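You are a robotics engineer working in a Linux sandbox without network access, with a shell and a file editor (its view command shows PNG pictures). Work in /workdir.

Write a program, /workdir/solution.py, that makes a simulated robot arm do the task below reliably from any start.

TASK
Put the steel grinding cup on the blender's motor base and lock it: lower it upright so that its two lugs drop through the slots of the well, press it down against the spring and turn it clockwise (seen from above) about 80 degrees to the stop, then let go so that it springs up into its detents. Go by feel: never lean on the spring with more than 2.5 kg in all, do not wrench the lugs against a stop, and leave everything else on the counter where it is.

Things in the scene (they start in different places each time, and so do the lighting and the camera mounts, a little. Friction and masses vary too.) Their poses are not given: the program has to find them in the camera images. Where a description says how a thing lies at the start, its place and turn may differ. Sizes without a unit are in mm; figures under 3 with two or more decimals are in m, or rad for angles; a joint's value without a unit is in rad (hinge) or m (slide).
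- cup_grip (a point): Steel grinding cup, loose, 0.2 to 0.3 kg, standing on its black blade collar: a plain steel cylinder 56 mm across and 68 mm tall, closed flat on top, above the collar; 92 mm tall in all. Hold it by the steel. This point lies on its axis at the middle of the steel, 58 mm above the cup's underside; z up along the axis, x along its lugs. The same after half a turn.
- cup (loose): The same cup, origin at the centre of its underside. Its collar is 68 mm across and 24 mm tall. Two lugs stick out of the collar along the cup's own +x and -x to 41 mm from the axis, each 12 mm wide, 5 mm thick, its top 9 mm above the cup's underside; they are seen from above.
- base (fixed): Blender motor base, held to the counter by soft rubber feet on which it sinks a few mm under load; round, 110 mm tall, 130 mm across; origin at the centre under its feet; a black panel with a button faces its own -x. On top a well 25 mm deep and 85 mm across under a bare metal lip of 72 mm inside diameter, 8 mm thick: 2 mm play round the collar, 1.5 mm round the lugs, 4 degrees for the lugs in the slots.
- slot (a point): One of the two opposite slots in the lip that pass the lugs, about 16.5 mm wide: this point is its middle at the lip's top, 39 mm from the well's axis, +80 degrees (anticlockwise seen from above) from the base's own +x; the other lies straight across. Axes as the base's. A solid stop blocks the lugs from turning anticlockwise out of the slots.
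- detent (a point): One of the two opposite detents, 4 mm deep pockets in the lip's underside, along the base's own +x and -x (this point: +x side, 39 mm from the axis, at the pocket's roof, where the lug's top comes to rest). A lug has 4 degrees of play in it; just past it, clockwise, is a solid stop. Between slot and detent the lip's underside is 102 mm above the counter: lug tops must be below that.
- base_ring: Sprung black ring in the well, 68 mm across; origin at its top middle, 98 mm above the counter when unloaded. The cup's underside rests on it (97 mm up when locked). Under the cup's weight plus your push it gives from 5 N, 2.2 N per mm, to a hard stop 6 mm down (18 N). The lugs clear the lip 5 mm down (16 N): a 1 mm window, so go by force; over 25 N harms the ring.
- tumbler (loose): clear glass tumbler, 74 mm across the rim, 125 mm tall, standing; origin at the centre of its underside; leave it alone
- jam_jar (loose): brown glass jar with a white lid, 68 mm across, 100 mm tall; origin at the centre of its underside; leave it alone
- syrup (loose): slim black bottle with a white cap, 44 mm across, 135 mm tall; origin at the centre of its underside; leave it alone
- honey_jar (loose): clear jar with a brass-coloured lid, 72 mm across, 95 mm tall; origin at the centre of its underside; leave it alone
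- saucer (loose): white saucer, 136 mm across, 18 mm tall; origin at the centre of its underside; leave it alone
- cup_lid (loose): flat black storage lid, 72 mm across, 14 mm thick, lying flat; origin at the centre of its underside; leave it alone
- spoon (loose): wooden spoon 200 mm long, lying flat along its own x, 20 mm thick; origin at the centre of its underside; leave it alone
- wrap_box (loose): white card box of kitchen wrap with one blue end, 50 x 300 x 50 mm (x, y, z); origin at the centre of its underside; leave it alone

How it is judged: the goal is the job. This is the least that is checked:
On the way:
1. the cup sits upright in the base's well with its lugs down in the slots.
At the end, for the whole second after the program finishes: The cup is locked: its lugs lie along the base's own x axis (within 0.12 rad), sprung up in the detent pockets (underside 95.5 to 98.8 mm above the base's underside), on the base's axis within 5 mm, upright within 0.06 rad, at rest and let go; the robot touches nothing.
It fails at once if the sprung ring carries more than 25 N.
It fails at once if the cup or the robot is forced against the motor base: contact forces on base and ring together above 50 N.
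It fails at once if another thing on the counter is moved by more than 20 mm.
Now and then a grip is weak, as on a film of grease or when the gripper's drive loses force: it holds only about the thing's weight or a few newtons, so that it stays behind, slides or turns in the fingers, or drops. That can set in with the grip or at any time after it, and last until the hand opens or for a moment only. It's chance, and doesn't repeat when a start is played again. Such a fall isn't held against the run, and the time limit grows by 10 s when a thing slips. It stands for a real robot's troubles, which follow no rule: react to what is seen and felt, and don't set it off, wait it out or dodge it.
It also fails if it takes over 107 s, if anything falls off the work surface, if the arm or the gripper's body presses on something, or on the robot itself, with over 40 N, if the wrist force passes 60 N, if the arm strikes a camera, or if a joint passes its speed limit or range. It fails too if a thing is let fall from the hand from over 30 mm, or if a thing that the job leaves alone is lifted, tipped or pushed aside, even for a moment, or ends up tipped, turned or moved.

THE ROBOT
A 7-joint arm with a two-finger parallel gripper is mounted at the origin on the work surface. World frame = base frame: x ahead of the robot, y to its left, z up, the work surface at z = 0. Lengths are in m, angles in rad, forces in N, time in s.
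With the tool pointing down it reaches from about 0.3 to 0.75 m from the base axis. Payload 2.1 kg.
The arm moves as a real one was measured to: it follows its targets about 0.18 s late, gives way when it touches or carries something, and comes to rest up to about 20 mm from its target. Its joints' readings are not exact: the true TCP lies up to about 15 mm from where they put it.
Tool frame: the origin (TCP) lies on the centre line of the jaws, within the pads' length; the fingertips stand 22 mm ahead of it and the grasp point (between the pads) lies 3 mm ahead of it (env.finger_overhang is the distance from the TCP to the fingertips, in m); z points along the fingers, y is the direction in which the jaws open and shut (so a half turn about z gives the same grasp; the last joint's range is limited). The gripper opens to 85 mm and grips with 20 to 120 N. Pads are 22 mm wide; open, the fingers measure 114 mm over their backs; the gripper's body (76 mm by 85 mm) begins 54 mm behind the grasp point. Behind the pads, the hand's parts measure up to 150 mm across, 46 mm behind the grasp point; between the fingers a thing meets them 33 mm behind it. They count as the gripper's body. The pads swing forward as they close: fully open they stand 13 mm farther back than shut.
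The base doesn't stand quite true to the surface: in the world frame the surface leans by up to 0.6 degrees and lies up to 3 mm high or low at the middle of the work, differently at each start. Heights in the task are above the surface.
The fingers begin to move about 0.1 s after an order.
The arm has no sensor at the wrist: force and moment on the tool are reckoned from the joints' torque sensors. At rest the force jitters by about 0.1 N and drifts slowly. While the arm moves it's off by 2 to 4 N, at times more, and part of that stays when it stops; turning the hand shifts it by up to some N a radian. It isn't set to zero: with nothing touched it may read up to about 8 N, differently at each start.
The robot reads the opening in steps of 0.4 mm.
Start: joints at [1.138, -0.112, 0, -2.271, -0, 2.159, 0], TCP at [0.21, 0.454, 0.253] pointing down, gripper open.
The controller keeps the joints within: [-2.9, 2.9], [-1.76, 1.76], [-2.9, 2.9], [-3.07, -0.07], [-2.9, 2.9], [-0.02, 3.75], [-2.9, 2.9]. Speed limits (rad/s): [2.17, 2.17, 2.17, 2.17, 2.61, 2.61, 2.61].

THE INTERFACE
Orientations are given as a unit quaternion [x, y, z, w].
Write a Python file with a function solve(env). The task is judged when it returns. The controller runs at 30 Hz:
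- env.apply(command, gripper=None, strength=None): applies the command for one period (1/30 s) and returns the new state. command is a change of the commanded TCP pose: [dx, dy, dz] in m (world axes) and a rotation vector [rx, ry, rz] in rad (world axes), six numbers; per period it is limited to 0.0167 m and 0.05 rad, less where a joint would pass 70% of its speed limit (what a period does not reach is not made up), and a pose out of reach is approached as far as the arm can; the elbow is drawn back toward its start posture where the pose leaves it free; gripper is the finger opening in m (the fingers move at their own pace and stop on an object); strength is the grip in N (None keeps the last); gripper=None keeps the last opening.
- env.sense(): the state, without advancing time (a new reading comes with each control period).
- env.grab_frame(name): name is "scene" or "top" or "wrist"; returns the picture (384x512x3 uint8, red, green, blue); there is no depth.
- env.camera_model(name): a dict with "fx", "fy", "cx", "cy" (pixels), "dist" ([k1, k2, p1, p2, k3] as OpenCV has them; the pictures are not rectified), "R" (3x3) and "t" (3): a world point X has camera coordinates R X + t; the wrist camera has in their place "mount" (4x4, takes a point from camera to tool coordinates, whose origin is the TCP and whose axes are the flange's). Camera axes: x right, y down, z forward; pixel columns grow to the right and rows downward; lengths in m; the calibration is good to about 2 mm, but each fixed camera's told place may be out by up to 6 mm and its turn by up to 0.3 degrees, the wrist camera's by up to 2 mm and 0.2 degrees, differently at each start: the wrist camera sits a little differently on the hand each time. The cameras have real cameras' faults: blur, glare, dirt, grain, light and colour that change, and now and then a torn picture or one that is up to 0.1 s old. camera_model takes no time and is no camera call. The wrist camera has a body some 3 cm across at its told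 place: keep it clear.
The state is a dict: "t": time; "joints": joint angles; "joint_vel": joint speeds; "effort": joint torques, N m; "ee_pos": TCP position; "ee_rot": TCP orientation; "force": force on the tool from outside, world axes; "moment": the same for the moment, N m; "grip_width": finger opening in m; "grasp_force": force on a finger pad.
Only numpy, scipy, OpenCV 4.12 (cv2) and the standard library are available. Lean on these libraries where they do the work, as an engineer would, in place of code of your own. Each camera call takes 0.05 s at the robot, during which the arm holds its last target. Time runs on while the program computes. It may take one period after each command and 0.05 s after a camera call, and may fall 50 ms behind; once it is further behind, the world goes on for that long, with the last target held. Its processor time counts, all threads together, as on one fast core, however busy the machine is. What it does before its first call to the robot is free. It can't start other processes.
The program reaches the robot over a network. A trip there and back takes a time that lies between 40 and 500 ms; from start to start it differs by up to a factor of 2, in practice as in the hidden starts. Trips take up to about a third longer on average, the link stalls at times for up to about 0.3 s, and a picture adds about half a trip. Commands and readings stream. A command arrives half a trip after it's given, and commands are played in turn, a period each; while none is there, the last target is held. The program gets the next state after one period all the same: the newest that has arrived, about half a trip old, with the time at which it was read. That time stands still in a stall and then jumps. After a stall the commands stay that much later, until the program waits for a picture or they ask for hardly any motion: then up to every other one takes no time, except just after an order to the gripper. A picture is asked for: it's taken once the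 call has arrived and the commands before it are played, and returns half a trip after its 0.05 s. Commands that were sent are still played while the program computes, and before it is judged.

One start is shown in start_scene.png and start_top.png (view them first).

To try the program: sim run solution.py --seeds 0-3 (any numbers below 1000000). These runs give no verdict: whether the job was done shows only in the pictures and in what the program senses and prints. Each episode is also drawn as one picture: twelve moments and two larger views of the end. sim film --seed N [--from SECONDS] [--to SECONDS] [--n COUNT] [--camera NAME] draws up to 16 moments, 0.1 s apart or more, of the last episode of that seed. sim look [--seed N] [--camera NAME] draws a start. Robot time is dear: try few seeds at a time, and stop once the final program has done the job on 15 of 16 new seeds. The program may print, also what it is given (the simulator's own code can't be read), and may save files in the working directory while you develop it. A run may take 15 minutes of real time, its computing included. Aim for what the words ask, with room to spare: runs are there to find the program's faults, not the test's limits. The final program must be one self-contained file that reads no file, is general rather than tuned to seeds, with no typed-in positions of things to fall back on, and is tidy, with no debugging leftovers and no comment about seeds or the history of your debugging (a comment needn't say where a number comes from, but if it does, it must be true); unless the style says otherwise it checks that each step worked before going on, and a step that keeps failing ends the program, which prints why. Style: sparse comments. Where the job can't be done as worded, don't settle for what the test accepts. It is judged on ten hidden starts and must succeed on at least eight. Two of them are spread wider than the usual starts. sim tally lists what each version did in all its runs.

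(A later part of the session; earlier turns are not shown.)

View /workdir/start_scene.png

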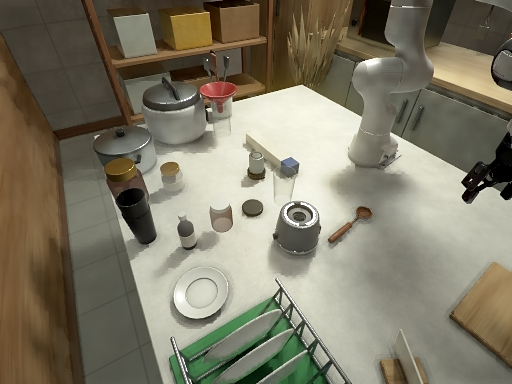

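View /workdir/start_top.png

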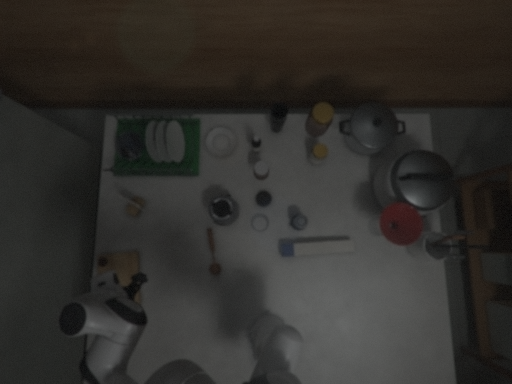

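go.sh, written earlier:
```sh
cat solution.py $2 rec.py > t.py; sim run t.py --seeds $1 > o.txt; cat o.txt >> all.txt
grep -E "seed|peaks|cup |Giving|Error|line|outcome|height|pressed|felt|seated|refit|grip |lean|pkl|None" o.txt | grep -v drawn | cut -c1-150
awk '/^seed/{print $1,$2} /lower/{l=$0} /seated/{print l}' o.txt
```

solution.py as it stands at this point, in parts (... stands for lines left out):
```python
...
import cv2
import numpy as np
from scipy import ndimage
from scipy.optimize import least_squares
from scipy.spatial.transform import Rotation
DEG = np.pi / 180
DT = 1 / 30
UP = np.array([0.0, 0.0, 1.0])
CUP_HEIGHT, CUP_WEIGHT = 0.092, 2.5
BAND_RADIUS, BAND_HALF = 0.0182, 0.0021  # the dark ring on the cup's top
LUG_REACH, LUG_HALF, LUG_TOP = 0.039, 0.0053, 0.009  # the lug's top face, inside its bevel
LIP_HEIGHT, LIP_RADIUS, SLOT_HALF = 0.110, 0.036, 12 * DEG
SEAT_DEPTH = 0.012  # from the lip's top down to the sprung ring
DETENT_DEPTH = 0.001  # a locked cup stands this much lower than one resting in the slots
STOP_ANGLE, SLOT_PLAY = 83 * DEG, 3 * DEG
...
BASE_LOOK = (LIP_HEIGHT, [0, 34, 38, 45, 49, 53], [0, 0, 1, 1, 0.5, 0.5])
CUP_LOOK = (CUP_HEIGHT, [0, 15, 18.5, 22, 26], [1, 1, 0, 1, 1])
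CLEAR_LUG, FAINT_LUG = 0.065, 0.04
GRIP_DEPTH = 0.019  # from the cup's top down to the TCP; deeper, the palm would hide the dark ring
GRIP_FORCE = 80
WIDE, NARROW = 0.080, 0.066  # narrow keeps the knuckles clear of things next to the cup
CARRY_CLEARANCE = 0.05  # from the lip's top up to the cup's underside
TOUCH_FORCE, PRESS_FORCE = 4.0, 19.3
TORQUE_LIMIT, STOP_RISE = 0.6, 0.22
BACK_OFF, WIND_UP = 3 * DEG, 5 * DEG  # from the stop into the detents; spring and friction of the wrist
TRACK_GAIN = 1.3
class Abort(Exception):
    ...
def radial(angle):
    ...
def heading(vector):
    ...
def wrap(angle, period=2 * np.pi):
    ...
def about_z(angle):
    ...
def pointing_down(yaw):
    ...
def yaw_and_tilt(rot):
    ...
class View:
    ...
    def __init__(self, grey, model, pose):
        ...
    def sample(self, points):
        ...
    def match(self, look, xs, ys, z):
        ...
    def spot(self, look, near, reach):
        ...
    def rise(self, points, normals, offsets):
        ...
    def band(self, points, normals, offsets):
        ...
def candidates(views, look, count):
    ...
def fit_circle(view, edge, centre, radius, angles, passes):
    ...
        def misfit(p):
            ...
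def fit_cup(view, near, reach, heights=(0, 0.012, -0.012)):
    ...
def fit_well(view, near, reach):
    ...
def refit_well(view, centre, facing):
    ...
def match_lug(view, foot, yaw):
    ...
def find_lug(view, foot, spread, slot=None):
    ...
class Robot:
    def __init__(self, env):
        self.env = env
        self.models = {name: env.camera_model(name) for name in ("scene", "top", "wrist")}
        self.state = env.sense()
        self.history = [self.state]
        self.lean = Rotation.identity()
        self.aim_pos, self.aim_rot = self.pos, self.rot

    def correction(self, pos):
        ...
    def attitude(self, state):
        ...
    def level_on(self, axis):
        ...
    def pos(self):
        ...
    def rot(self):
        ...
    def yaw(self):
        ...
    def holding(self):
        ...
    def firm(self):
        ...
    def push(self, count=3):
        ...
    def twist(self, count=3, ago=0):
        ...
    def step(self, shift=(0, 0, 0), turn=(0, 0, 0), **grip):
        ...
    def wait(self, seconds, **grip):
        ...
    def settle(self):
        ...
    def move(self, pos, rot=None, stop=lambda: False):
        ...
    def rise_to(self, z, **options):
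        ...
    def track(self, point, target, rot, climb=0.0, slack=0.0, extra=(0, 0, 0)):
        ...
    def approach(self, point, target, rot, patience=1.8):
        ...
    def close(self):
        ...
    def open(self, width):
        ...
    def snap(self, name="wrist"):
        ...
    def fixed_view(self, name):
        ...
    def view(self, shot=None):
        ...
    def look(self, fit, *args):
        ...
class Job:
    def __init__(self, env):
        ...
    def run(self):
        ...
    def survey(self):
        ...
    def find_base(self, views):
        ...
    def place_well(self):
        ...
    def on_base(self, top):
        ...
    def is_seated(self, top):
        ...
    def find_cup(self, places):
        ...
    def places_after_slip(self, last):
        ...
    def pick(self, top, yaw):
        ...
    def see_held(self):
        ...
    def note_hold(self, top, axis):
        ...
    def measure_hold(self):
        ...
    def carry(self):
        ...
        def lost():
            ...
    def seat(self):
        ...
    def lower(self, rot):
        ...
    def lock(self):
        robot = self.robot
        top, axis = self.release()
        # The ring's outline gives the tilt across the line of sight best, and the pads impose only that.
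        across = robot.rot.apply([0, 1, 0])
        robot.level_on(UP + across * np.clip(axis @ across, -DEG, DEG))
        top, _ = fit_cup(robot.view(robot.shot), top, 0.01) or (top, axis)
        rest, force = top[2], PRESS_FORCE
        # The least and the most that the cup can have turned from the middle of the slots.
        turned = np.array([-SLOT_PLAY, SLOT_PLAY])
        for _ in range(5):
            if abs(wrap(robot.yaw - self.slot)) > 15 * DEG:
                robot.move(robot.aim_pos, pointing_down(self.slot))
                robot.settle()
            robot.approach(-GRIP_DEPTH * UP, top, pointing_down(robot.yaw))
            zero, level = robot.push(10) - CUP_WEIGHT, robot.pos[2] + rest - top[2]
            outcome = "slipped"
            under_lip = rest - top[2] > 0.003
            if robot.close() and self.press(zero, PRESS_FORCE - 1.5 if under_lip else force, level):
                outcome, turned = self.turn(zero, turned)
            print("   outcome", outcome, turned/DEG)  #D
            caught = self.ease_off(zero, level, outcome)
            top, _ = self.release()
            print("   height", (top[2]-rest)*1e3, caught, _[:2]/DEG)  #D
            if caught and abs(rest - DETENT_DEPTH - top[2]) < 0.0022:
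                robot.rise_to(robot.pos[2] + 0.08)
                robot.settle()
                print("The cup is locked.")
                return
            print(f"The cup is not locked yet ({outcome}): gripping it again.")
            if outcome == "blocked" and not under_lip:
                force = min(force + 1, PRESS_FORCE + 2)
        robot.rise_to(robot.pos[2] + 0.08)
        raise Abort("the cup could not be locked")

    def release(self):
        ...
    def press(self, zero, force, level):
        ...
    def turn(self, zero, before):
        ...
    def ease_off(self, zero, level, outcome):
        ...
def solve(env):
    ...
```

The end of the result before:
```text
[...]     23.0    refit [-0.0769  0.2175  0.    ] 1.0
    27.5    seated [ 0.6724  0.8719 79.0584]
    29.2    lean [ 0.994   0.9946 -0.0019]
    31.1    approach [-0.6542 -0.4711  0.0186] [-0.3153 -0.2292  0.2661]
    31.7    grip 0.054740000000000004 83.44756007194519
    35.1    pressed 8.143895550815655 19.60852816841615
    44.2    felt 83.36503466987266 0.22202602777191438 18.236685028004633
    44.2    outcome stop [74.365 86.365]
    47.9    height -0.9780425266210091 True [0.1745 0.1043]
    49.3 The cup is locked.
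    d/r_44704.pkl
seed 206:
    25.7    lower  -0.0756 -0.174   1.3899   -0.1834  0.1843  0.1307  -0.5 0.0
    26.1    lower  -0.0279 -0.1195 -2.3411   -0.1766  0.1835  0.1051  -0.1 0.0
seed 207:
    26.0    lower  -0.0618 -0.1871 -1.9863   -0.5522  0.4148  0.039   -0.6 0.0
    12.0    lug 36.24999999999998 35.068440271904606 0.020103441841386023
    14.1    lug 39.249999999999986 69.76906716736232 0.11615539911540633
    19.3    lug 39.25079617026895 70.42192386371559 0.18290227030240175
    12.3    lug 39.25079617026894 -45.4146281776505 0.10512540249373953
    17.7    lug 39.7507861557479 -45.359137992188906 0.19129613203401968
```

```bash
cd /workdir && cat > x1.py <<'E'

_c=Job.carry; _n=[0]
def _carry(self):
    r=_c(self)
    if not _n[0]:
        _n[0]=1; print("cup INJECT hover drop"); self.robot.wait(0.5,gripper=0.062); self.robot.wait(0.3,gripper=0.0)
    return r
Job.carry=_carry
_t=Job.turn; _m=[0]
def _turn(self,z,b):
    rb=self.robot; st=rb.step; k=[0]
    def step(*a,**g):
        k[0]+=1
        if k[0]==95 and not _m[0]: _m[0]=1; print("cup INJECT turn slip"); g['gripper']=0.058
        st(*a,**g)
    rb.step=step
    try: return _t(self,z,b)
    finally: rb.step=st
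Job.turn=_turn
E
cat > x2.py <<'E'

_c=Job.carry; _n=[0]
def _carry(self):
    rb=self.robot; st=rb.step; k=[0]
    def step(*a,**g):
        k[0]+=1
        if k[0]==25 and not _n[0]: _n[0]=1; print("cup INJECT carry drop"); g['gripper']=0.064
        st(*a,**g)
    rb.step=step
    try: return _c(self)
    finally: rb.step=st
Job.carry=_carry
E
bash go.sh 208 x1.py; grep drawn o.txt; bash go.sh 209 x2.py; grep drawn o.txt
```

```text
seed 208: ran (69.61 s, 0.52 s of it while the program computed)
  peaks (forces smoothed over 0.04 s; joint_speed as a share of its limit): {'wrist_N': 17.44, 'joint_speed': 0.57}
    17.5    lean [0.4111 1.4635 0.    ]
    18.6    approach [ -1.1664  -0.6164 -16.8542] [ 0.172  -0.9872  0.543 ]
    19.4    approach [0.5509 0.6648 0.5264] [ 0.0914  0.0116 -0.0625]
    20.1    grip 0.054740000000000004 84.6740734577179
    21.2    hold [  2.4202  -0.6341 -20.1573] [ 1.0867 -0.6341 71.8303] [0.8305 0.    ] -3.0491945780322247
    24.9 cup INJECT hover drop
    26.3    cupfit None 0.6
    26.3    cupfit None 0.6
    26.3 The cup slipped or did not go in: looking for it again.
    31.2    lean [1.0901 1.8972 0.0071]
    37.3    approach [ 0.1232  0.2628 -1.9181] [ 0.1122 -0.0928  0.1213]
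    38.0    grip 0.054349 83.37370991706848
    41.6    pressed 9.739647928670326 19.742598787402205
    44.8 cup INJECT turn slip
    45.1    outcome slipped [ 5.2333 37.45  ]
    48.7    height -5.759380880503429 False [ 0.816  -0.6364]
    48.7 The cup is not locked yet (slipped): gripping it again.
    51.9    approach [ 0.9691 -0.9391 -0.1744] [-0.1997 -0.1112 -0.6547]
    52.6    grip 0.054349 83.3706271648407
    55.4    pressed 7.5898272850569715 18.015649201817517
    62.7    felt 57.665648293573305 0.22122959616587046 17.728331511348713
    62.7    outcome stop [56.899  95.1156]
    66.6    height -1.8032306919250896 True [ 0.4769 -0.7503]
    68.1 The cup is locked.
    d/r_22689.pkl
seed 208:
seed 208 drawn, picture: /workdir/pics/film_30_208.png
seed 209: ran (38.21 s, 0.6 s of it while the program computed)
  peaks (forces smoothed over 0.04 s; joint_speed as a share of its limit): {'wrist_N': 4.79, 'joint_speed': 0.48}
    17.7    lean [1.3219 1.1273 0.    ]
    18.9    approach [  0.5578   1.959  -20.1197] [-1.8206 -0.1715 -0.1605]
    19.7    approach [ 0.1813 -1.2769 -0.5256] [-0.1002  0.0882  0.1175]
    20.5    grip 0.054349 84.95682120323181
    21.6    hold [ -0.2894   0.447  -19.6618] [-0.5591  0.447  72.3378] [0.1679 0.    ] 0.18786605050907648
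    22.8 cup INJECT carry drop
    23.2 The cup slipped or did not go in: looking for it again.
    25.0    cupfit None 0.6
    25.0    cupfit None 0.6
    32.5    cupfit None 0.6
    32.5    cupfit None 0.6
    36.0    cupfit None 0.6
    36.0    cupfit None 0.6
    36.0 Giving up: no upright cup was found.
    d/r_92008.pkl
seed 209:
seed 209 drawn, picture: /workdir/pics/film_31_209.png
```

View /workdir/pics/film_31_209.png

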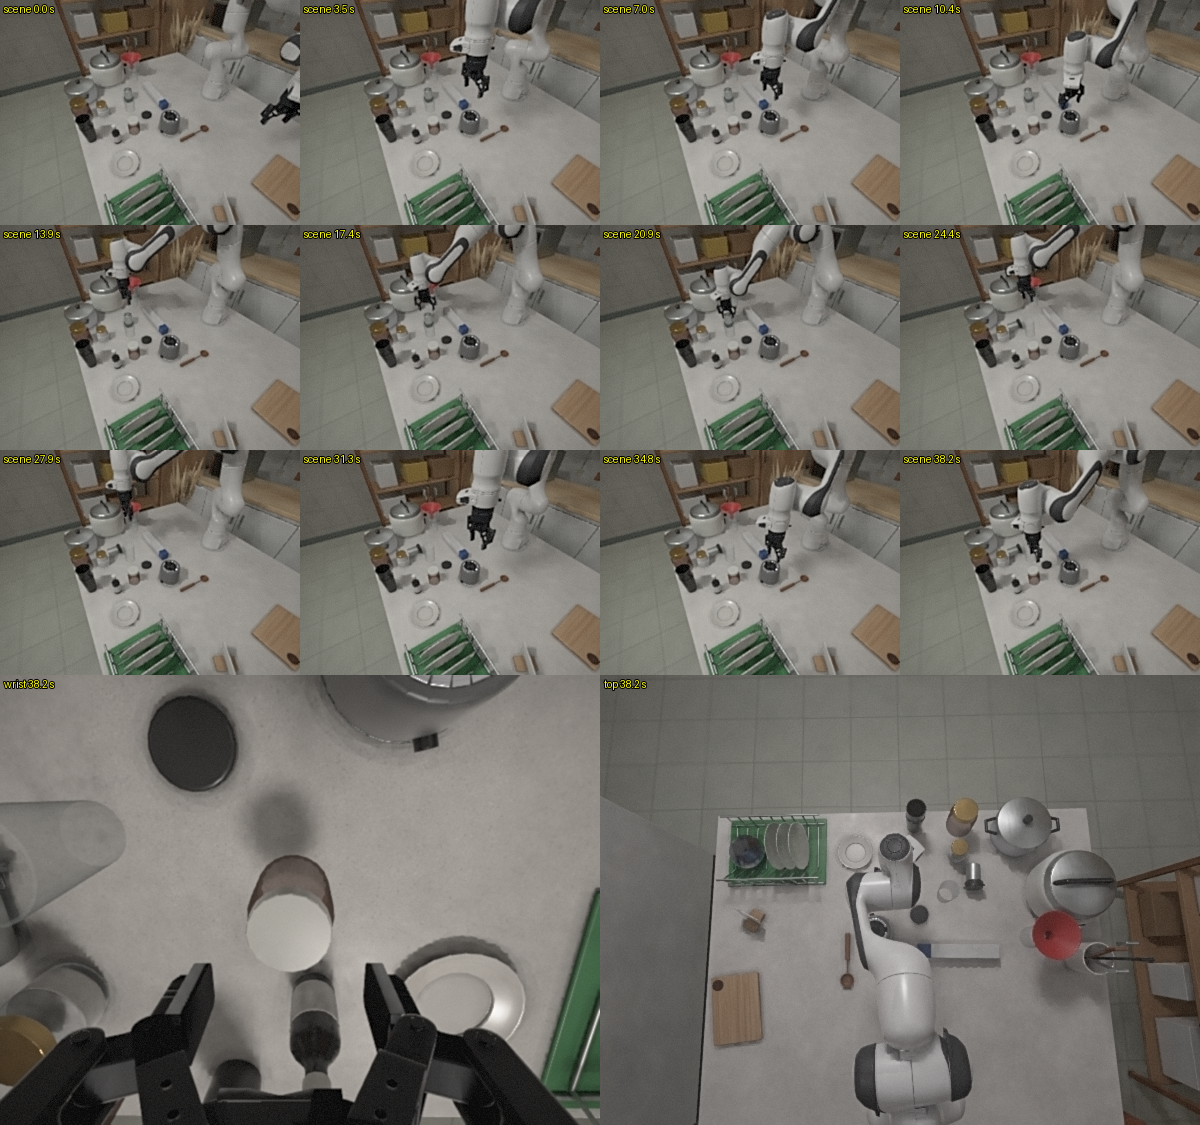

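```bash
cd /workdir && cp solution.py dev.py && grep -v '#D$' dev.py > solution.py && python3 - <<'E'
exec(open('ed.py').read())
rep("        self.lean = Rotation.identity()\n","        self.shot = None\n        self.lean = Rotation.identity()\n")
rep('''            if caught and abs(rest - DETENT_DEPTH - top[2]) < 0.0022:
''','''            depth = rest - top[2]
            if caught and abs(depth - DETENT_DEPTH) < 0.0022:
''')
rep('''print("The cup is locked.")''','''print(f"The cup is locked, {1e3 * depth:.1f} mm lower than it stood in the slots.")''')
save()
E
grep -n '#D\|print' solution.py; awk 'length>112' solution.py; python3 -m pyflakes solution.py 2>&1 | head
python3 - <<'E'
import re,collections
s=open('/workdir/solution.py').read()
c=collections.Counter(re.findall(r'[A-Za-z_]\w*',s))
print([n for n in re.findall(r'def (\w+)',s)+re.findall(r'\b[A-Z_]{3,}\b',s) if c[n]<2])
E
sim run solution.py --seeds 300-305
```

```text
432:            print("The cup slipped or did not go in: looking for it again.")
610:            print("The cup rests on the lip.")
668:                print(f"The cup is locked, {1e3 * depth:.1f} mm lower than it stood in the slots.")
670:            print(f"The cup is not locked yet ({outcome}): gripping it again.")
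756:        print(f"Giving up: {reason}.")
['solve', 'TCP', 'MORPH_BLACKHAT']
seed 300: ran (52.4 s, 0.38 s of it while the program computed)
  peaks (forces smoothed over 0.04 s; joint_speed as a share of its limit): {'wrist_N': 15.67, 'joint_speed': 0.47}
  printed:
    The cup is locked, 1.0 mm lower than it stood in the slots.
seed 301: ran (75.83 s, 0.38 s of it while the program computed)
  peaks (forces smoothed over 0.04 s; joint_speed as a share of its limit): {'wrist_N': 20.0, 'joint_speed': 0.47}
  printed:
    The cup is not locked yet (slipped): gripping it again.
    The cup is not locked yet (slipped): gripping it again.
    The cup is locked, 0.8 mm lower than it stood in the slots.
seed 302: ran (59.66 s, 0.38 s of it while the program computed)
  peaks (forces smoothed over 0.04 s; joint_speed as a share of its limit): {'wrist_N': 17.2, 'joint_speed': 0.47}
  printed:
    The cup is not locked yet (slipped): gripping it again.
    The cup is locked, 0.9 mm lower than it stood in the slots.
seed 303: ran (54.54 s, 0.38 s of it while the program computed)
  peaks (forces smoothed over 0.04 s; joint_speed as a share of its limit): {'wrist_N': 16.08, 'joint_speed': 0.49}
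  printed:
    The cup is locked, 0.9 mm lower than it stood in the slots.
seed 304: ran (52.98 s, 0.37 s of it while the program computed)
  peaks (forces smoothed over 0.04 s; joint_speed as a share of its limit): {'wrist_N': 18.06, 'joint_speed': 0.56}
  printed:
    The cup is locked, 0.5 mm lower than it stood in the slots.
seed 305: ran (53.55 s, 0.39 s of it while the program computed)
  peaks (forces smoothed over 0.04 s; joint_speed as a share of its limit): {'wrist_N': 17.63, 'joint_speed': 0.55}
  printed:
    The cup is locked, 1.0 mm lower than it stood in the slots.
seed 300 drawn, picture: /workdir/pics/film_37_300.png
seed 301 drawn, picture: /workdir/pics/film_37_301.png
seed 302 drawn, picture: /workdir/pics/film_37_302.png
seed 303 drawn, picture: /workdir/pics/film_37_303.png
seed 304 drawn, picture: /workdir/pics/film_37_304.png
seed 305 drawn, picture: /workdir/pics/film_37_305.png
6 run
```

```bash
cd /workdir && sed -i 's/cat solution.py/cat dev.py/' go.sh && bash go.sh 301,302
```

View /workdir/pics/film_37_301.png

```text
seed 301: ran (52.47 s, 0.36 s of it while the program computed)
  peaks (forces smoothed over 0.04 s; joint_speed as a share of its limit): {'wrist_N': 17.54, 'joint_speed': 0.47}
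    16.1    lean [1.6266 1.2566 0.    ]
    17.2    approach [  0.0202  -0.2661 -15.3745] [-1.0708 -0.0391 -0.2962]
    18.1    approach [ 0.8613 -0.3068  0.5609] [-0.0212 -0.1181  0.012 ]
    18.8    grip 0.054740000000000004 84.5328676700592
    19.8    hold [  1.1104   0.585  -19.5355] [ 0.305   0.585  72.4598] [0.5016 0.    ] -0.7677776561956793
    25.3    hold [  1.3424   0.5215 -19.4792] [ 0.6853  0.5215 72.5183] [ 0.4093 -0.    ] -0.7677776561956793
    25.3    refit [-0.0664  0.5251  0.    ] 0.9782608695652174
    29.6    seated [-0.6267  0.6343 79.5207]
    31.3    lean [1.4858 0.6312 0.0073]
    32.3    approach [ 0.1524 -0.5855 -0.7213] [0.1137 0.2805 0.1092]
    33.1    grip 0.054740000000000004 83.71357083320618
    37.3    pressed 11.55054954167306 19.669656833623318
    45.7    felt 81.3766720546926 0.22894416534589968 14.247274182562522
    45.7    outcome stop [72.3767 84.3767]
    49.6    height -0.8658820195348582 True [ 0.286  -0.5474]
    51.0 The cup is locked.
    d/r_99557.pkl
seed 302: ran (54.38 s, 0.37 s of it while the program computed)
  peaks (forces smoothed over 0.04 s; joint_speed as a share of its limit): {'wrist_N': 17.28, 'joint_speed': 0.47}
    17.9    lean [0.8564 2.0047 0.    ]
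    18.9    approach [ -1.0216  -1.1702 -13.9767] [-1.0989 -0.6304 -0.2183]
    19.8    approach [ 0.3472 -0.3237  0.9106] [-0.1051 -0.1197  0.0254]
    20.5    grip 0.054740000000000004 84.78352904319763
    21.5    hold [  0.8721   0.1762 -19.8573] [-0.1509  0.1762 72.137 ] [0.6371 0.    ] 1.4745254359445166
    27.0    hold [  0.7646   0.1229 -20.0427] [-0.3347  0.1229 71.9506] [ 0.6846 -0.    ] 1.4745254359445166
    27.0    refit [-0.4414 -0.1206  0.    ] 0.9347826086956522
    31.4    seated [ 0.146  -0.2541 79.1512]
    33.1    lean [ 0.5888  1.6921 -0.0023]
    34.2    approach [0.9293 0.3563 0.9464] [ 0.208  -0.2372  0.0613]
    34.9    grip 0.054740000000000004 83.50158333778381
    38.9    pressed 8.242967616406805 19.455566634574783
    47.8    felt 82.36768053378461 0.22364026362251985 16.788918690355622
    47.8    outcome stop [73.3677 85.3677]
    51.6    height -0.8603058549013498 True [0.2553 0.2925]
    52.9 The cup is locked.
    d/r_77741.pkl
seed 301:
    28.4    lower  -0.0979 -0.1448 -2.2806    0.0213 -0.2128  0.0549  0.9 0.0
seed 302:
    29.6    lower   0.1457 -0.4281  0.9752    0.2537 -0.1153  0.1648  0.2 0.0
```

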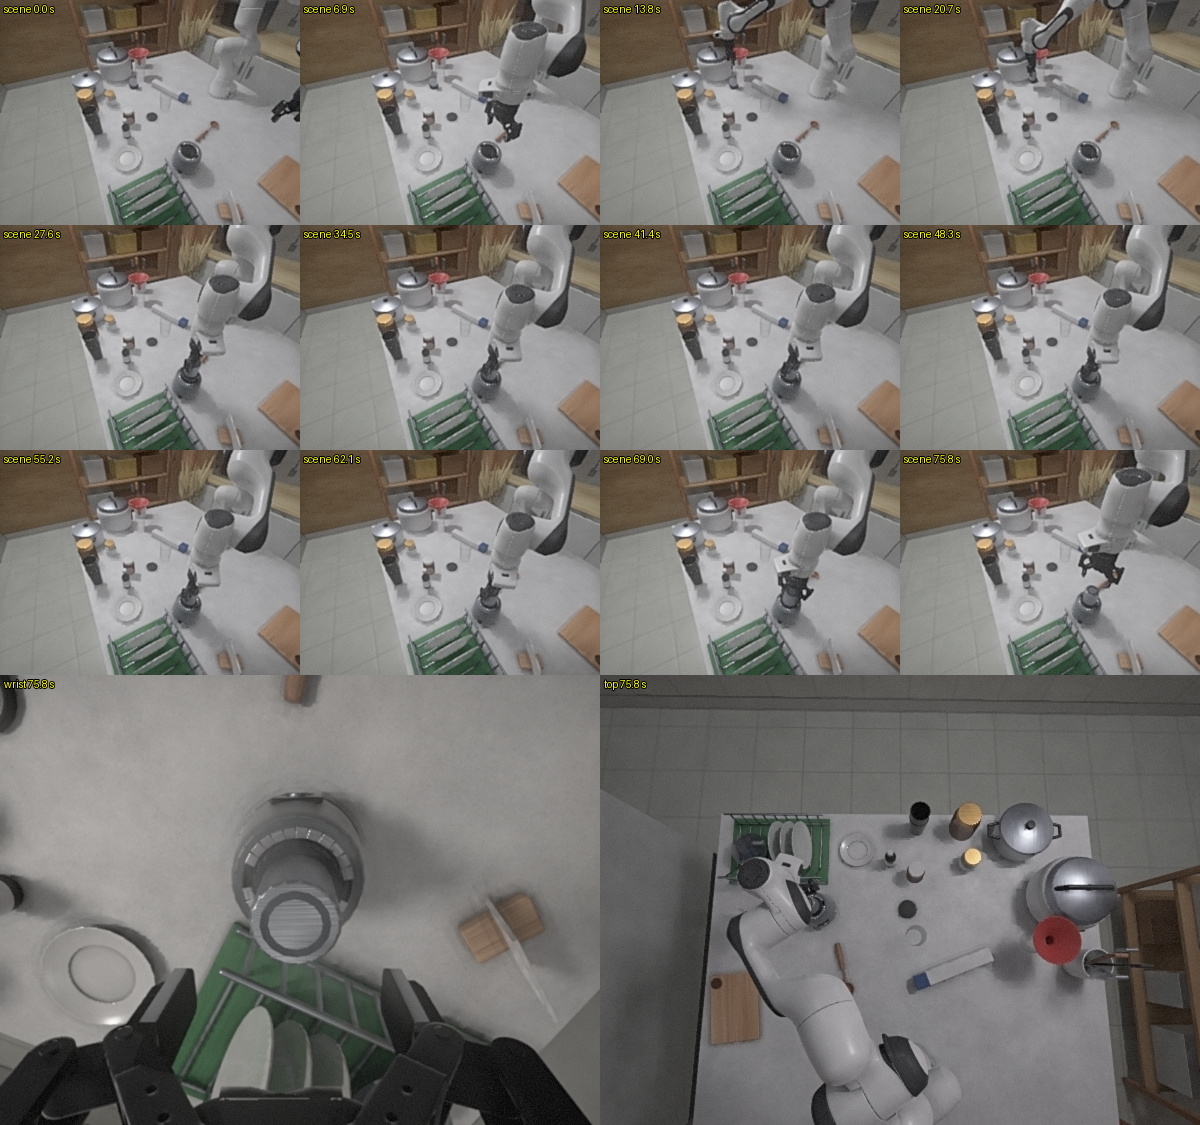

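```bash
cd /workdir && grep -E "seed|press|turn|ease" o.txt | head -70; grep pressed all.txt | awk '{print $3,$4}' | tr '\n' ';'
```

```text
seed 301: ran (52.47 s, 0.36 s of it while the program computed)
    33.1    press [0. 0. 0.] 5.1 [-0.1245  0.0175 -0.0001]
    33.6    press [-0.004  -0.016  -0.0198] 5.1 [-0.1235  0.0223 -0.0005]
    34.1    press [-0.0364 -0.0836 -0.7778] 6.3 [-0.1135  0.0773 -0.003 ]
    34.6    press [ 0.0447 -0.0226 -2.7632] 9.2 [-0.1134  0.1375  0.0003]
    35.1    press [-0.0795 -0.0452 -4.7881] 12.6 [-0.0487  0.0746  0.0018]
    35.6    press [-0.2763 -0.0982 -6.5548] 15.2 [ 0.044  -0.048   0.0026]
    36.1    press [-0.3463 -0.0995 -7.6942] 17.1 [ 0.0665 -0.0788  0.0035]
    36.6    press [-0.331  -0.0929 -8.4392] 18.5 [ 0.0541 -0.0639  0.0034]
    37.1    press [-0.3396 -0.0876 -8.5846] 19.1 [ 0.0493 -0.0596  0.0022]
    37.3    pressed 11.55054954167306 19.669656833623318
    37.7    turn 0.0 -0.01 19.7 0.01
    38.1    turn 0.2 -0.02 19.7 0.15
    38.5    turn 0.5 0.01 19.8 0.18
    38.9    turn 1.7 -0.01 19.8 0.24
    39.3    turn 3.1 0.02 19.4 0.21
    39.7    turn 4.5 0.03 19.1 0.2
    40.1    turn 5.9 0.03 18.9 0.22
    40.5    turn 8.6 0.11 18.5 0.12
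    40.9    turn 16.6 0.36 16.8 0.24
    41.3    turn 25.6 0.55 16.8 0.12
    41.7    turn 34.2 0.76 16.5 -0.1
    42.1    turn 43.2 0.99 15.9 -0.21
    42.5    turn 51.8 1.2 16.2 -0.14
    42.9    turn 60.6 1.35 16.1 -0.14
    43.3    turn 69.5 1.43 14.9 -0.38
    43.6    turn 73.9 1.44 14.1 -0.49
    44.1    turn 75.6 1.45 13.8 -0.48
    44.5    turn 77.1 1.45 13.2 -0.61
    44.9    turn 78.6 1.37 13.5 -0.61
    45.3    turn 80.1 1.23 13.6 -0.68
    45.7    turn 81.2 1.13 14.1 -0.49
    46.5    ease -10.875158584947558 14.9 -0.2568682644412563 -0.17
    46.9    ease -10.92274270428656 15.7 0.4366913936975242 -0.13
    47.2    ease -9.895871467538452 12.9 0.5837689808540093 -0.05
    47.5    ease -7.405369685392904 8.8 0.6960644252929999 -0.05
    47.9    ease -4.865688686603725 4.1 0.7224039190484921 -0.05
    48.2    ease -3.771681461384957 -1.4 0.7081039084425589 -0.01
seed 302: ran (54.38 s, 0.37 s of it while the program computed)
    34.9    press [0. 0. 0.] 5.2 [-0.2384  0.195  -0.0002]
    35.4    press [-0.0066  0.0255 -0.0104] 5.0 [-0.2702  0.186   0.0125]
    35.9    press [ 0.0045  0.0144 -1.3612] 7.0 [-0.2817  0.2355 -0.0042]
    36.4    press [-0.2054  0.0093 -3.6174] 10.5 [-0.133   0.0246 -0.0994]
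    36.9    press [-0.3849  0.0126 -5.5859] 14.3 [-0.0284 -0.1464 -0.1571]
    37.4    press [-0.377   0.0472 -6.9599] 16.5 [ 0.002  -0.1566 -0.1874]
    37.9    press [-0.3254  0.0351 -7.825 ] 17.8 [ 0.0322 -0.1208 -0.1358]
    38.4    press [-0.3045  0.0137 -8.2651] 18.7 [ 0.0466 -0.1013 -0.1   ]
    38.9    pressed 8.242967616406805 19.455566634574783
    39.2    turn 0.0 -0.01 19.5 0.01
    39.6    turn 0.2 -0.01 19.7 0.11
    40.0    turn 0.5 -0.01 19.3 0.09
    40.4    turn 1.8 0.01 19.2 0.06
    40.8    turn 3.2 0.02 19.0 0.05
    41.2    turn 4.6 0.03 19.9 0.05
    41.6    turn 5.9 0.04 19.8 0.06
    42.0    turn 8.2 0.1 19.6 0.05
    42.4    turn 16.1 0.31 18.0 0.13
    42.8    turn 24.7 0.49 17.0 0.11
    43.2    turn 33.7 0.6 16.1 0.05
    43.6    turn 42.0 0.68 15.9 0.1
    44.0    turn 50.0 0.73 15.6 0.28
    44.4    turn 59.1 0.8 15.5 0.21
    44.8    turn 67.8 0.85 15.3 0.28
    45.2    turn 73.6 0.95 15.8 0.24
    45.6    turn 75.1 0.96 15.7 0.3
    46.0    turn 76.4 0.97 15.7 0.36
    46.4    turn 77.9 0.97 16.0 0.38
    46.8    turn 79.3 0.97 16.2 0.38
    47.2    turn 80.7 0.96 16.1 0.37
    47.6    turn 81.9 0.92 16.2 0.54
7.28601468505885 19.602812274300156;8.476030175376486 19.722646414400682;7.794709144035627 19.728057934320553;8.388424095991166 20.837845980210542;8.416132480088823 19.741366801663002;7.661604727241144 19.533104213965178;7.84672520406926 19.730861554739977;8.782965996562226 19.664144909536958;8.259315813176793 19.68079283973752;8.480039169249192 19.687075034525137;8.40839681557376 19.678199563238287;9.203749717836857 19.595286797224485;9.241114737878476 19.6407594335892;9.384226410729946 19.65372516390382;9.097748205891376 19.641930436022058;8.143895550815655 19.60852816841615;9.739647928670326 19.742598787402205;7.5898272850569715 18.015649201817517;11.55054954167306 19.669656833623318;8.242967616406805 19.455566634574783;
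```

```bash
cd /workdir && cat > a15.py <<'E'
import pickle,glob,os,numpy as np
for f in sorted(glob.glob('d/r_*.pkl'),key=os.path.getmtime)[-14:]:
    D=pickle.load(open(f,'rb'));L=D['log']
    ks=[i for i in range(1,len(L)) if L[i][1]==0.0 and L[i-1][1]!=0.0]
    if len(ks)<2: continue
    k=ks[-1]; z=np.array([l[2]['ee_pos'][2] for l in L])*1e3;F=np.array([l[2]['force'][2] for l in L]);w=np.array([l[2]['grip_width'] for l in L])*1e3
    ix=k+np.array([-16,-12,-8,-4,-1,3,6,9,12,15,18,22]);c=np.cumsum([l[0][2] for l in L])*1e3
    print(f);print(' cmd',np.round(c[ix]-c[k],1));print(' z',np.round(z[ix]-z[k-1],1));print(' F',np.round([F[i-1:i+2].mean()-F[k-10:k].mean() for i in ix],1));print(' w',np.round(w[ix]))
E
python3 a15.py
```

```text
d/r_39498.pkl
 cmd [-1.2  0.   0.   0.   0.   0.   0.   0.   0.   0.   0.  -1.1]
 z [-2.4 -2.1 -2.1 -0.9  0.   0.5  0.4  0.3  0.2  0.7  0.7  0.7]
 F [ 0.1  0.2 -0.  -0.  -0.2 -0.5 -0.5 -0.4  0.9 -0.2 -0.2  0.1]
 w [80. 80. 80. 80. 80. 80. 80. 71. 57. 55. 55. 55.]
d/r_25798.pkl
 cmd [-0.4  0.   0.   0.   0.   0.   0.   0.   0.   0.   0.  -1.1]
 z [-0.  -0.  -0.  -0.   0.   0.   0.   0.1  0.1  0.3  0.3  0.3]
 F [ 0.1  0.   0.  -0.1 -0.1  0.1  0.   0.   4.   2.3  2.2  2.4]
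 w [80. 80. 80. 80. 80. 80. 80. 73. 58. 55. 55. 55.]
d/r_78232.pkl
 cmd [ 0.8  0.   0.   0.   0.   0.   0.   0.   0.   0.   0.  -1.1]
 z [ 0.8  0.5  0.5  0.2  0.  -0.  -0.  -0.  -0.   0.   0.  -0. ]
 F [-0.3 -0.1  0.   0.   0.1  0.2  0.1  0.3  2.3  3.1  3.   3.1]
 w [80. 80. 80. 80. 80. 80. 80. 67. 56. 55. 55. 55.]
d/r_83049.pkl
 cmd [-1.   0.   0.   0.   0.   0.   0.   0.   0.   0.   0.  -1.1]
 z [ 0.4  0.  -0.1 -0.1  0.   0.1  0.1  0.1 -0.  -0.1 -0.1 -0.1]
 F [-0.  -0.2 -0.1  0.1  0.   0.1  0.3  0.2  0.3  2.1  2.8  2.9]
 w [80. 80. 80. 80. 80. 80. 80. 80. 67. 55. 55. 55.]
d/r_22758.pkl
 cmd [-0.5  0.   0.   0.   0.   0.   0.   0.   0.   0.   0.  -1.1]
 z [-0.4 -0.3 -0.2 -0.1  0.  -0.  -0.1 -0.1 -0.2 -0.2 -0.2 -0.2]
 F [ 0.1 -0.2 -0.   0.  -0.  -0.2 -0.   0.   0.2  2.4  2.6  2.5]
 w [80. 80. 80. 80. 80. 80. 80. 73. 59. 55. 55. 55.]
d/r_56334.pkl
 cmd [ 0.   0.   0.   0.   0.   0.   0.   0.   0.   0.   0.  -1.1]
 z [ 0.9  0.7  0.5  0.2  0.  -0.2 -0.4 -0.5 -0.6 -0.5 -0.5 -0.6]
 F [ 0.1 -0.1 -0.1  0.1  0.  -0.  -0.1 -0.   1.5  2.4  2.4  2.5]
 w [80. 80. 80. 80. 80. 80. 80. 68. 55. 55. 55. 55.]
d/r_74556.pkl
 cmd [ 0.   0.   0.   0.   0.   0.   0.   0.   0.   0.   0.  -1.1]
 z [ 0.8  0.6  0.4  0.1  0.  -0.2 -0.4 -0.5 -0.6 -0.4 -0.4 -0.4]
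 F [-0.3  0.   0.1 -0.   0.   0.1 -0.  -0.2 -0.2  1.8  1.8  1.9]
 w [80. 80. 80. 80. 80. 80. 80. 74. 61. 55. 55. 55.]
d/r_46210.pkl
 cmd [ 0.   0.   0.   0.   0.   0.   0.   0.   0.   0.   0.  -1.1]
 z [ 0.8  0.7  0.4  0.2  0.  -0.2 -0.4 -0.5 -0.6 -0.6 -0.4 -0.4]
 F [ 0.4  0.2 -0.1  0.   0.2 -0.2 -0.1 -0.2 -0.   2.4  2.4  2.3]
 w [80. 80. 80. 80. 80. 80. 80. 79. 68. 55. 55. 55.]
d/r_73467.pkl
 cmd [ 0.   0.   0.   0.   0.   0.   0.   0.   0.   0.   0.  -1.1]
 z [ 0.9  0.8  0.5  0.2  0.  -0.2 -0.4 -0.5 -0.6 -0.6 -0.6 -0.6]
 F [ 0.  -0.1 -0.1  0.1  0.  -0.   0.  -0.1  2.3  2.6  2.6  2.5]
 w [80. 80. 80. 80. 80. 80. 80. 70. 56. 55. 55. 55.]
d/r_44704.pkl
 cmd [ 0.   0.   0.   0.   0.   0.   0.   0.   0.   0.   0.  -1.1]
 z [ 0.9  0.7  0.4  0.2  0.  -0.2 -0.4 -0.4 -0.6 -0.6 -0.6 -0.6]
 F [-0.1  0.  -0.  -0.1  0.2  0.4  0.2  0.4  1.6  2.9  2.7  2.8]
 w [80. 80. 80. 80. 80. 80. 80. 71. 57. 55. 55. 55.]
d/r_22689.pkl
 cmd [ 0.   0.   0.   0.   0.   0.   0.   0.   0.   0.   0.  -1.1]
 z [-1.  -0.7 -0.3 -0.1  0.  -0.  -0.1 -0.1 -0.1  0.3  0.3  0.3]
 F [-0.1  0.1  0.1 -0.1 -0.1  0.3  0.6  0.4  0.6  2.6  3.8  3.7]
 w [80. 80. 80. 80. 80. 80. 80. 77. 65. 54. 54. 54.]
d/r_99557.pkl
 cmd [ 1.4  0.   0.   0.   0.   0.   0.   0.   0.   0.   0.  -1.1]
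 z [ 8.5  7.3  3.7  0.   0.  -3.  -3.  -3.  -3.  -3.  -2.9 -2.9]
 F [-0.7 -0.4  0.   0.   0.2  0.8  0.8  0.7  0.5  1.7  2.7  2.4]
 w [80. 80. 80. 80. 80. 80. 80. 80. 73. 61. 55. 55.]
d/r_77741.pkl
 cmd [ 1.4  0.   0.   0.   0.   0.   0.   0.   0.   0.   0.  -1.1]
 z [10.7  9.5  5.2  1.3  0.  -0.1 -0.1 -0.1  0.1  0.1  0.2  0.1]
 F [-0.3  0.2  0.1 -0.  -0.2 -0.1  0.  -0.2  1.9  2.8  2.7  2.4]
 w [80. 80. 80. 80. 80. 80. 79. 74. 55. 55. 55. 55.]
```

```bash
cd /workdir && for f in solution.py dev.py; do sed -i 's/^\( *\)robot.approach(-GRIP_DEPTH \* UP, top, pointing_down(robot.yaw))$/&\n\1robot.settle()/' $f; done; grep -n -A3 'top, pointing_down(robot.yaw))' solution.py; sim run solution.py --seeds 310-317 | grep -v "printed:"
```

```text
656:            robot.approach(-GRIP_DEPTH * UP, top, pointing_down(robot.yaw))
657-            robot.settle()
658-            zero, level = robot.push(10) - CUP_WEIGHT, robot.pos[2] + rest - top[2]
659-            outcome = "slipped"
seed 310: ran (55.4 s, 0.38 s of it while the program computed)
  peaks (forces smoothed over 0.04 s; joint_speed as a share of its limit): {'wrist_N': 17.45, 'joint_speed': 0.56}
    The cup is not locked yet (slipped): gripping it again.
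    The cup is locked, 0.8 mm lower than it stood in the slots.
seed 311: ran (54.92 s, 0.38 s of it while the program computed)
  peaks (forces smoothed over 0.04 s; joint_speed as a share of its limit): {'wrist_N': 19.15, 'joint_speed': 0.48}
    The cup is locked, 0.8 mm lower than it stood in the slots.
seed 312: ran (64.29 s, 0.38 s of it while the program computed)
  peaks (forces smoothed over 0.04 s; joint_speed as a share of its limit): {'wrist_N': 17.31, 'joint_speed': 0.56}
    The cup is not locked yet (stop): gripping it again.
    The cup is locked, 0.9 mm lower than it stood in the slots.
seed 313: ran (52.63 s, 0.37 s of it while the program computed)
  peaks (forces smoothed over 0.04 s; joint_speed as a share of its limit): {'wrist_N': 16.82, 'joint_speed': 0.55}
    The cup is locked, 0.9 mm lower than it stood in the slots.
seed 314: ran (56.34 s, 0.47 s of it while the program computed)
  peaks (forces smoothed over 0.04 s; joint_speed as a share of its limit): {'wrist_N': 17.92, 'joint_speed': 0.51}
    The cup is locked, 0.9 mm lower than it stood in the slots.
seed 315: ran (51.38 s, 0.39 s of it while the program computed)
  peaks (forces smoothed over 0.04 s; joint_speed as a share of its limit): {'wrist_N': 18.09, 'joint_speed': 0.55}
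    The cup is locked, 1.1 mm lower than it stood in the slots.
seed 316: ran (51.88 s, 0.37 s of it while the program computed)
  peaks (forces smoothed over 0.04 s; joint_speed as a share of its limit): {'wrist_N': 18.35, 'joint_speed': 0.57}
    The cup is locked, 0.6 mm lower than it stood in the slots.
seed 317: ran (58.02 s, 0.38 s of it while the program computed)
  peaks (forces smoothed over 0.04 s; joint_speed as a share of its limit): {'wrist_N': 17.97, 'joint_speed': 0.53}
    The cup is locked, 1.4 mm lower than it stood in the slots.
seed 310 drawn, picture: /workdir/pics/film_47_310.png
seed 311 drawn, picture: /workdir/pics/film_47_311.png
seed 312 drawn, picture: /workdir/pics/film_47_312.png
seed 313 drawn, picture: /workdir/pics/film_47_313.png
seed 314 drawn, picture: /workdir/pics/film_47_314.png
seed 315 drawn, picture: /workdir/pics/film_47_315.png
seed 316 drawn, picture: /workdir/pics/film_47_316.png
seed 317 drawn, picture: /workdir/pics/film_47_317.png
8 run
```

```bash
cd /workdir && sim film --seed 312 --from 42 --to 64 --n 16 --camera wrist; sim run solution.py --seeds 318-325 | grep -v "printed:"
```

```text
picture: /workdir/pics/part_1_312.png
seed 318: ran (50.14 s, 0.38 s of it while the program computed)
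  peaks (forces smoothed over 0.04 s; joint_speed as a share of its limit): {'wrist_N': 17.09, 'joint_speed': 0.54}
    The cup is locked, 0.6 mm lower than it stood in the slots.
seed 319: ran (62.03 s, 0.38 s of it while the program computed)
  peaks (forces smoothed over 0.04 s; joint_speed as a share of its limit): {'wrist_N': 16.89, 'joint_speed': 0.55}
    The cup slipped or did not go in: looking for it again.
    The cup is locked, 1.0 mm lower than it stood in the slots.
seed 320: ran (60.17 s, 0.37 s of it while the program computed)
  peaks (forces smoothed over 0.04 s; joint_speed as a share of its limit): {'wrist_N': 18.59, 'joint_speed': 0.48}
    The cup is locked, 1.1 mm lower than it stood in the slots.
seed 321: ran (69.04 s, 0.38 s of it while the program computed)
  peaks (forces smoothed over 0.04 s; joint_speed as a share of its limit): {'wrist_N': 20.53, 'joint_speed': 0.48}
    The cup is not locked yet (slipped): gripping it again.
    The cup is not locked yet (slipped): gripping it again.
    The cup is locked, 0.5 mm lower than it stood in the slots.
seed 322: ran (49.89 s, 0.38 s of it while the program computed)
  peaks (forces smoothed over 0.04 s; joint_speed as a share of its limit): {'wrist_N': 18.25, 'joint_speed': 0.46}
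    The cup is locked, 1.2 mm lower than it stood in the slots.
seed 323: ran (49.43 s, 0.37 s of it while the program computed)
  peaks (forces smoothed over 0.04 s; joint_speed as a share of its limit): {'wrist_N': 18.01, 'joint_speed': 0.46}
    The cup is locked, -0.0 mm lower than it stood in the slots.
seed 324: ran (58.28 s, 0.38 s of it while the program computed)
  peaks (forces smoothed over 0.04 s; joint_speed as a share of its limit): {'wrist_N': 18.81, 'joint_speed': 0.49}
    The cup is locked, 0.9 mm lower than it stood in the slots.
seed 325: ran (58.07 s, 0.37 s of it while the program computed)
  peaks (forces smoothed over 0.04 s; joint_speed as a share of its limit): {'wrist_N': 16.3, 'joint_speed': 0.54}
    The cup slipped or did not go in: looking for it again.
    The cup is locked, 0.9 mm lower than it stood in the slots.
seed 318 drawn, picture: /workdir/pics/film_55_318.png
seed 319 drawn, picture: /workdir/pics/film_55_319.png
seed 320 drawn, picture: /workdir/pics/film_55_320.png
seed 321 drawn, picture: /workdir/pics/film_55_321.png
seed 322 drawn, picture: /workdir/pics/film_55_322.png
seed 323 drawn, picture: /workdir/pics/film_55_323.png
seed 324 drawn, picture: /workdir/pics/film_55_324.png
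seed 325 drawn, picture: /workdir/pics/film_55_325.png
8 run
```

View /workdir/pics/part_1_312.png

```bash
cd /workdir && python3 - <<'E'
import cv2,glob,numpy as np
T=[]
for s in range(310,326):
    f=[x for x in glob.glob(f'pics/film_*_{s}.png')][-1];im=cv2.imread(f)
    c=im[675+70:675+370,150:450].copy();cv2.putText(c,str(s),(5,20),0,.7,(0,255,255),2);T.append(cv2.resize(c,(380,380)))
cv2.imwrite('m.png',np.vstack([np.hstack(T[i:i+4]) for i in range(0,16,4)]))
E
sim tally | tail -8
```

View /workdir/m.png

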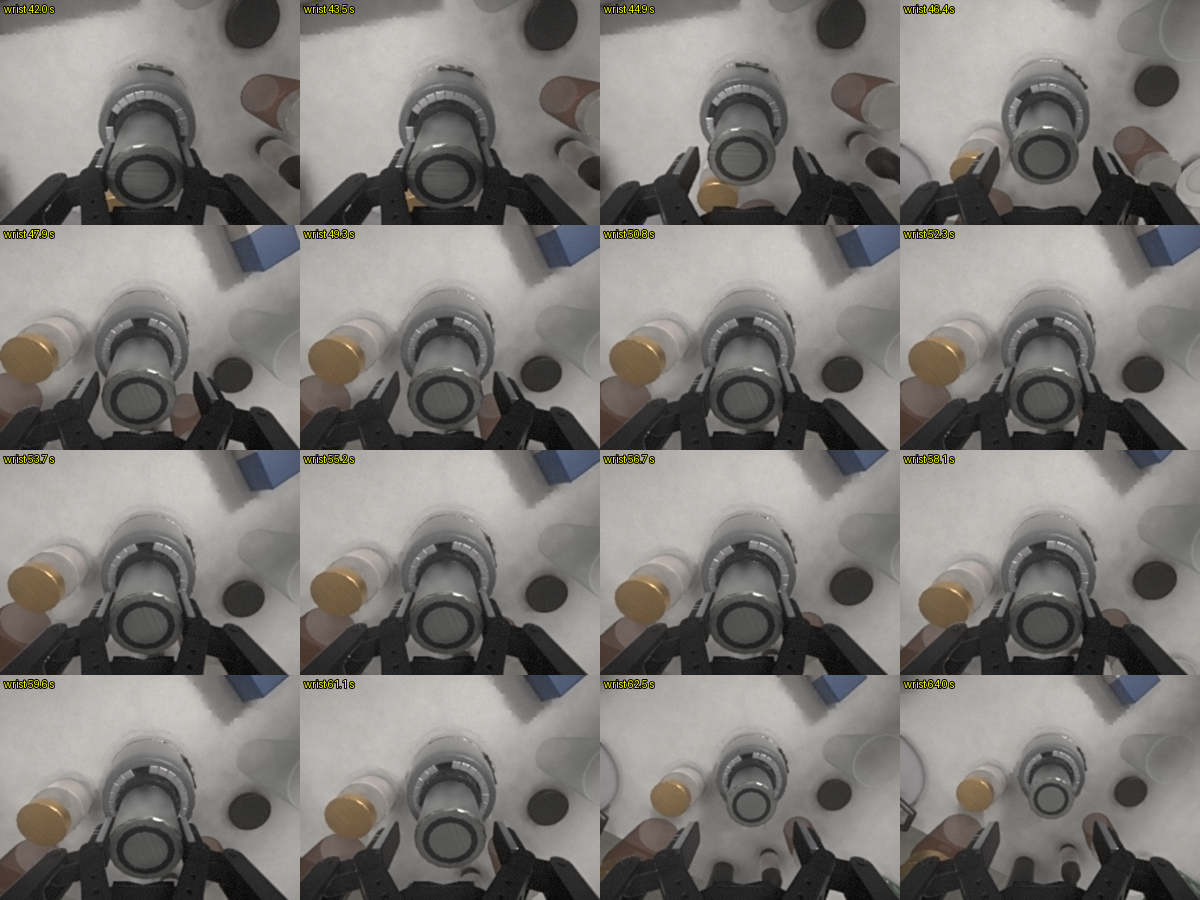

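```text
version 10, t.py: 4 runs, on seeds 107,116,118,120; peak wrist force 23 N, highest fall 0 mm, largest shift of a thing to be left alone 0 mm
version 11, t.py: 6 runs, on seeds 200-205; peak wrist force 21 N, highest fall 1 mm, largest shift of a thing to be left alone 0 mm
version 12, t.py: 4 runs, on seeds 200,203,205-206; peak wrist force 19 N, highest fall 0 mm, largest shift of a thing to be left alone 0 mm
version 13, t.py: 4 runs, on seeds 206-207,301-302; peak wrist force 18 N, highest fall 0 mm, largest shift of a thing to be left alone 0 mm
version 14, t.py: 1 runs, on seeds 208; peak wrist force 17 N, highest fall 17 mm, largest shift of a thing to be left alone 0 mm
version 15, t.py: 1 runs, on seeds 209; peak wrist force 5 N, highest fall 110 mm, largest shift of a thing to be left alone 0 mm
version 16, solution.py: 6 runs, on seeds 300-305; peak wrist force 20 N, highest fall 0 mm, largest shift of a thing to be left alone 0 mm
version 17, solution.py as it stands: 16 runs, on seeds 310-325; peak wrist force 20 N, highest fall 0 mm, largest shift of a thing to be left alone 0 mm
```

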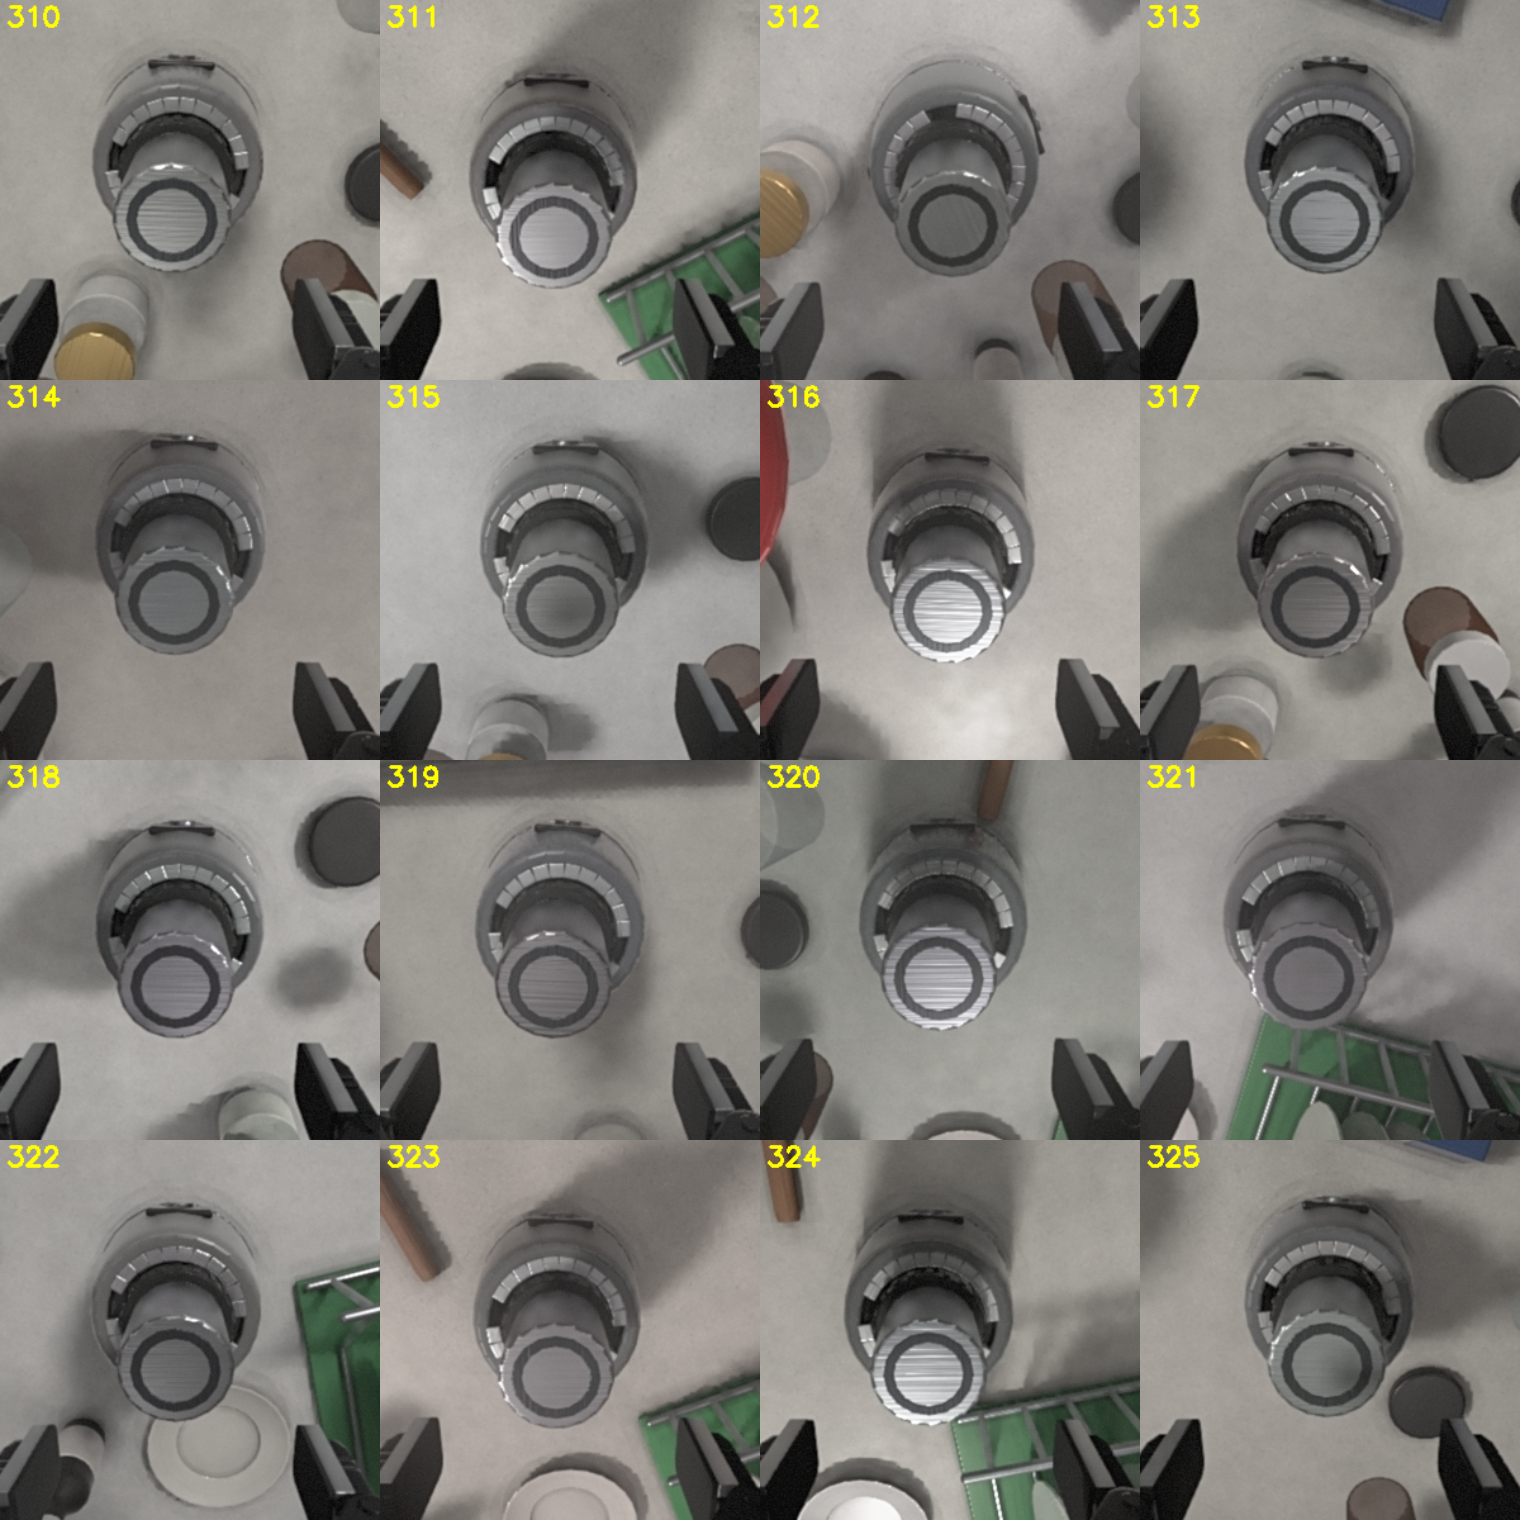

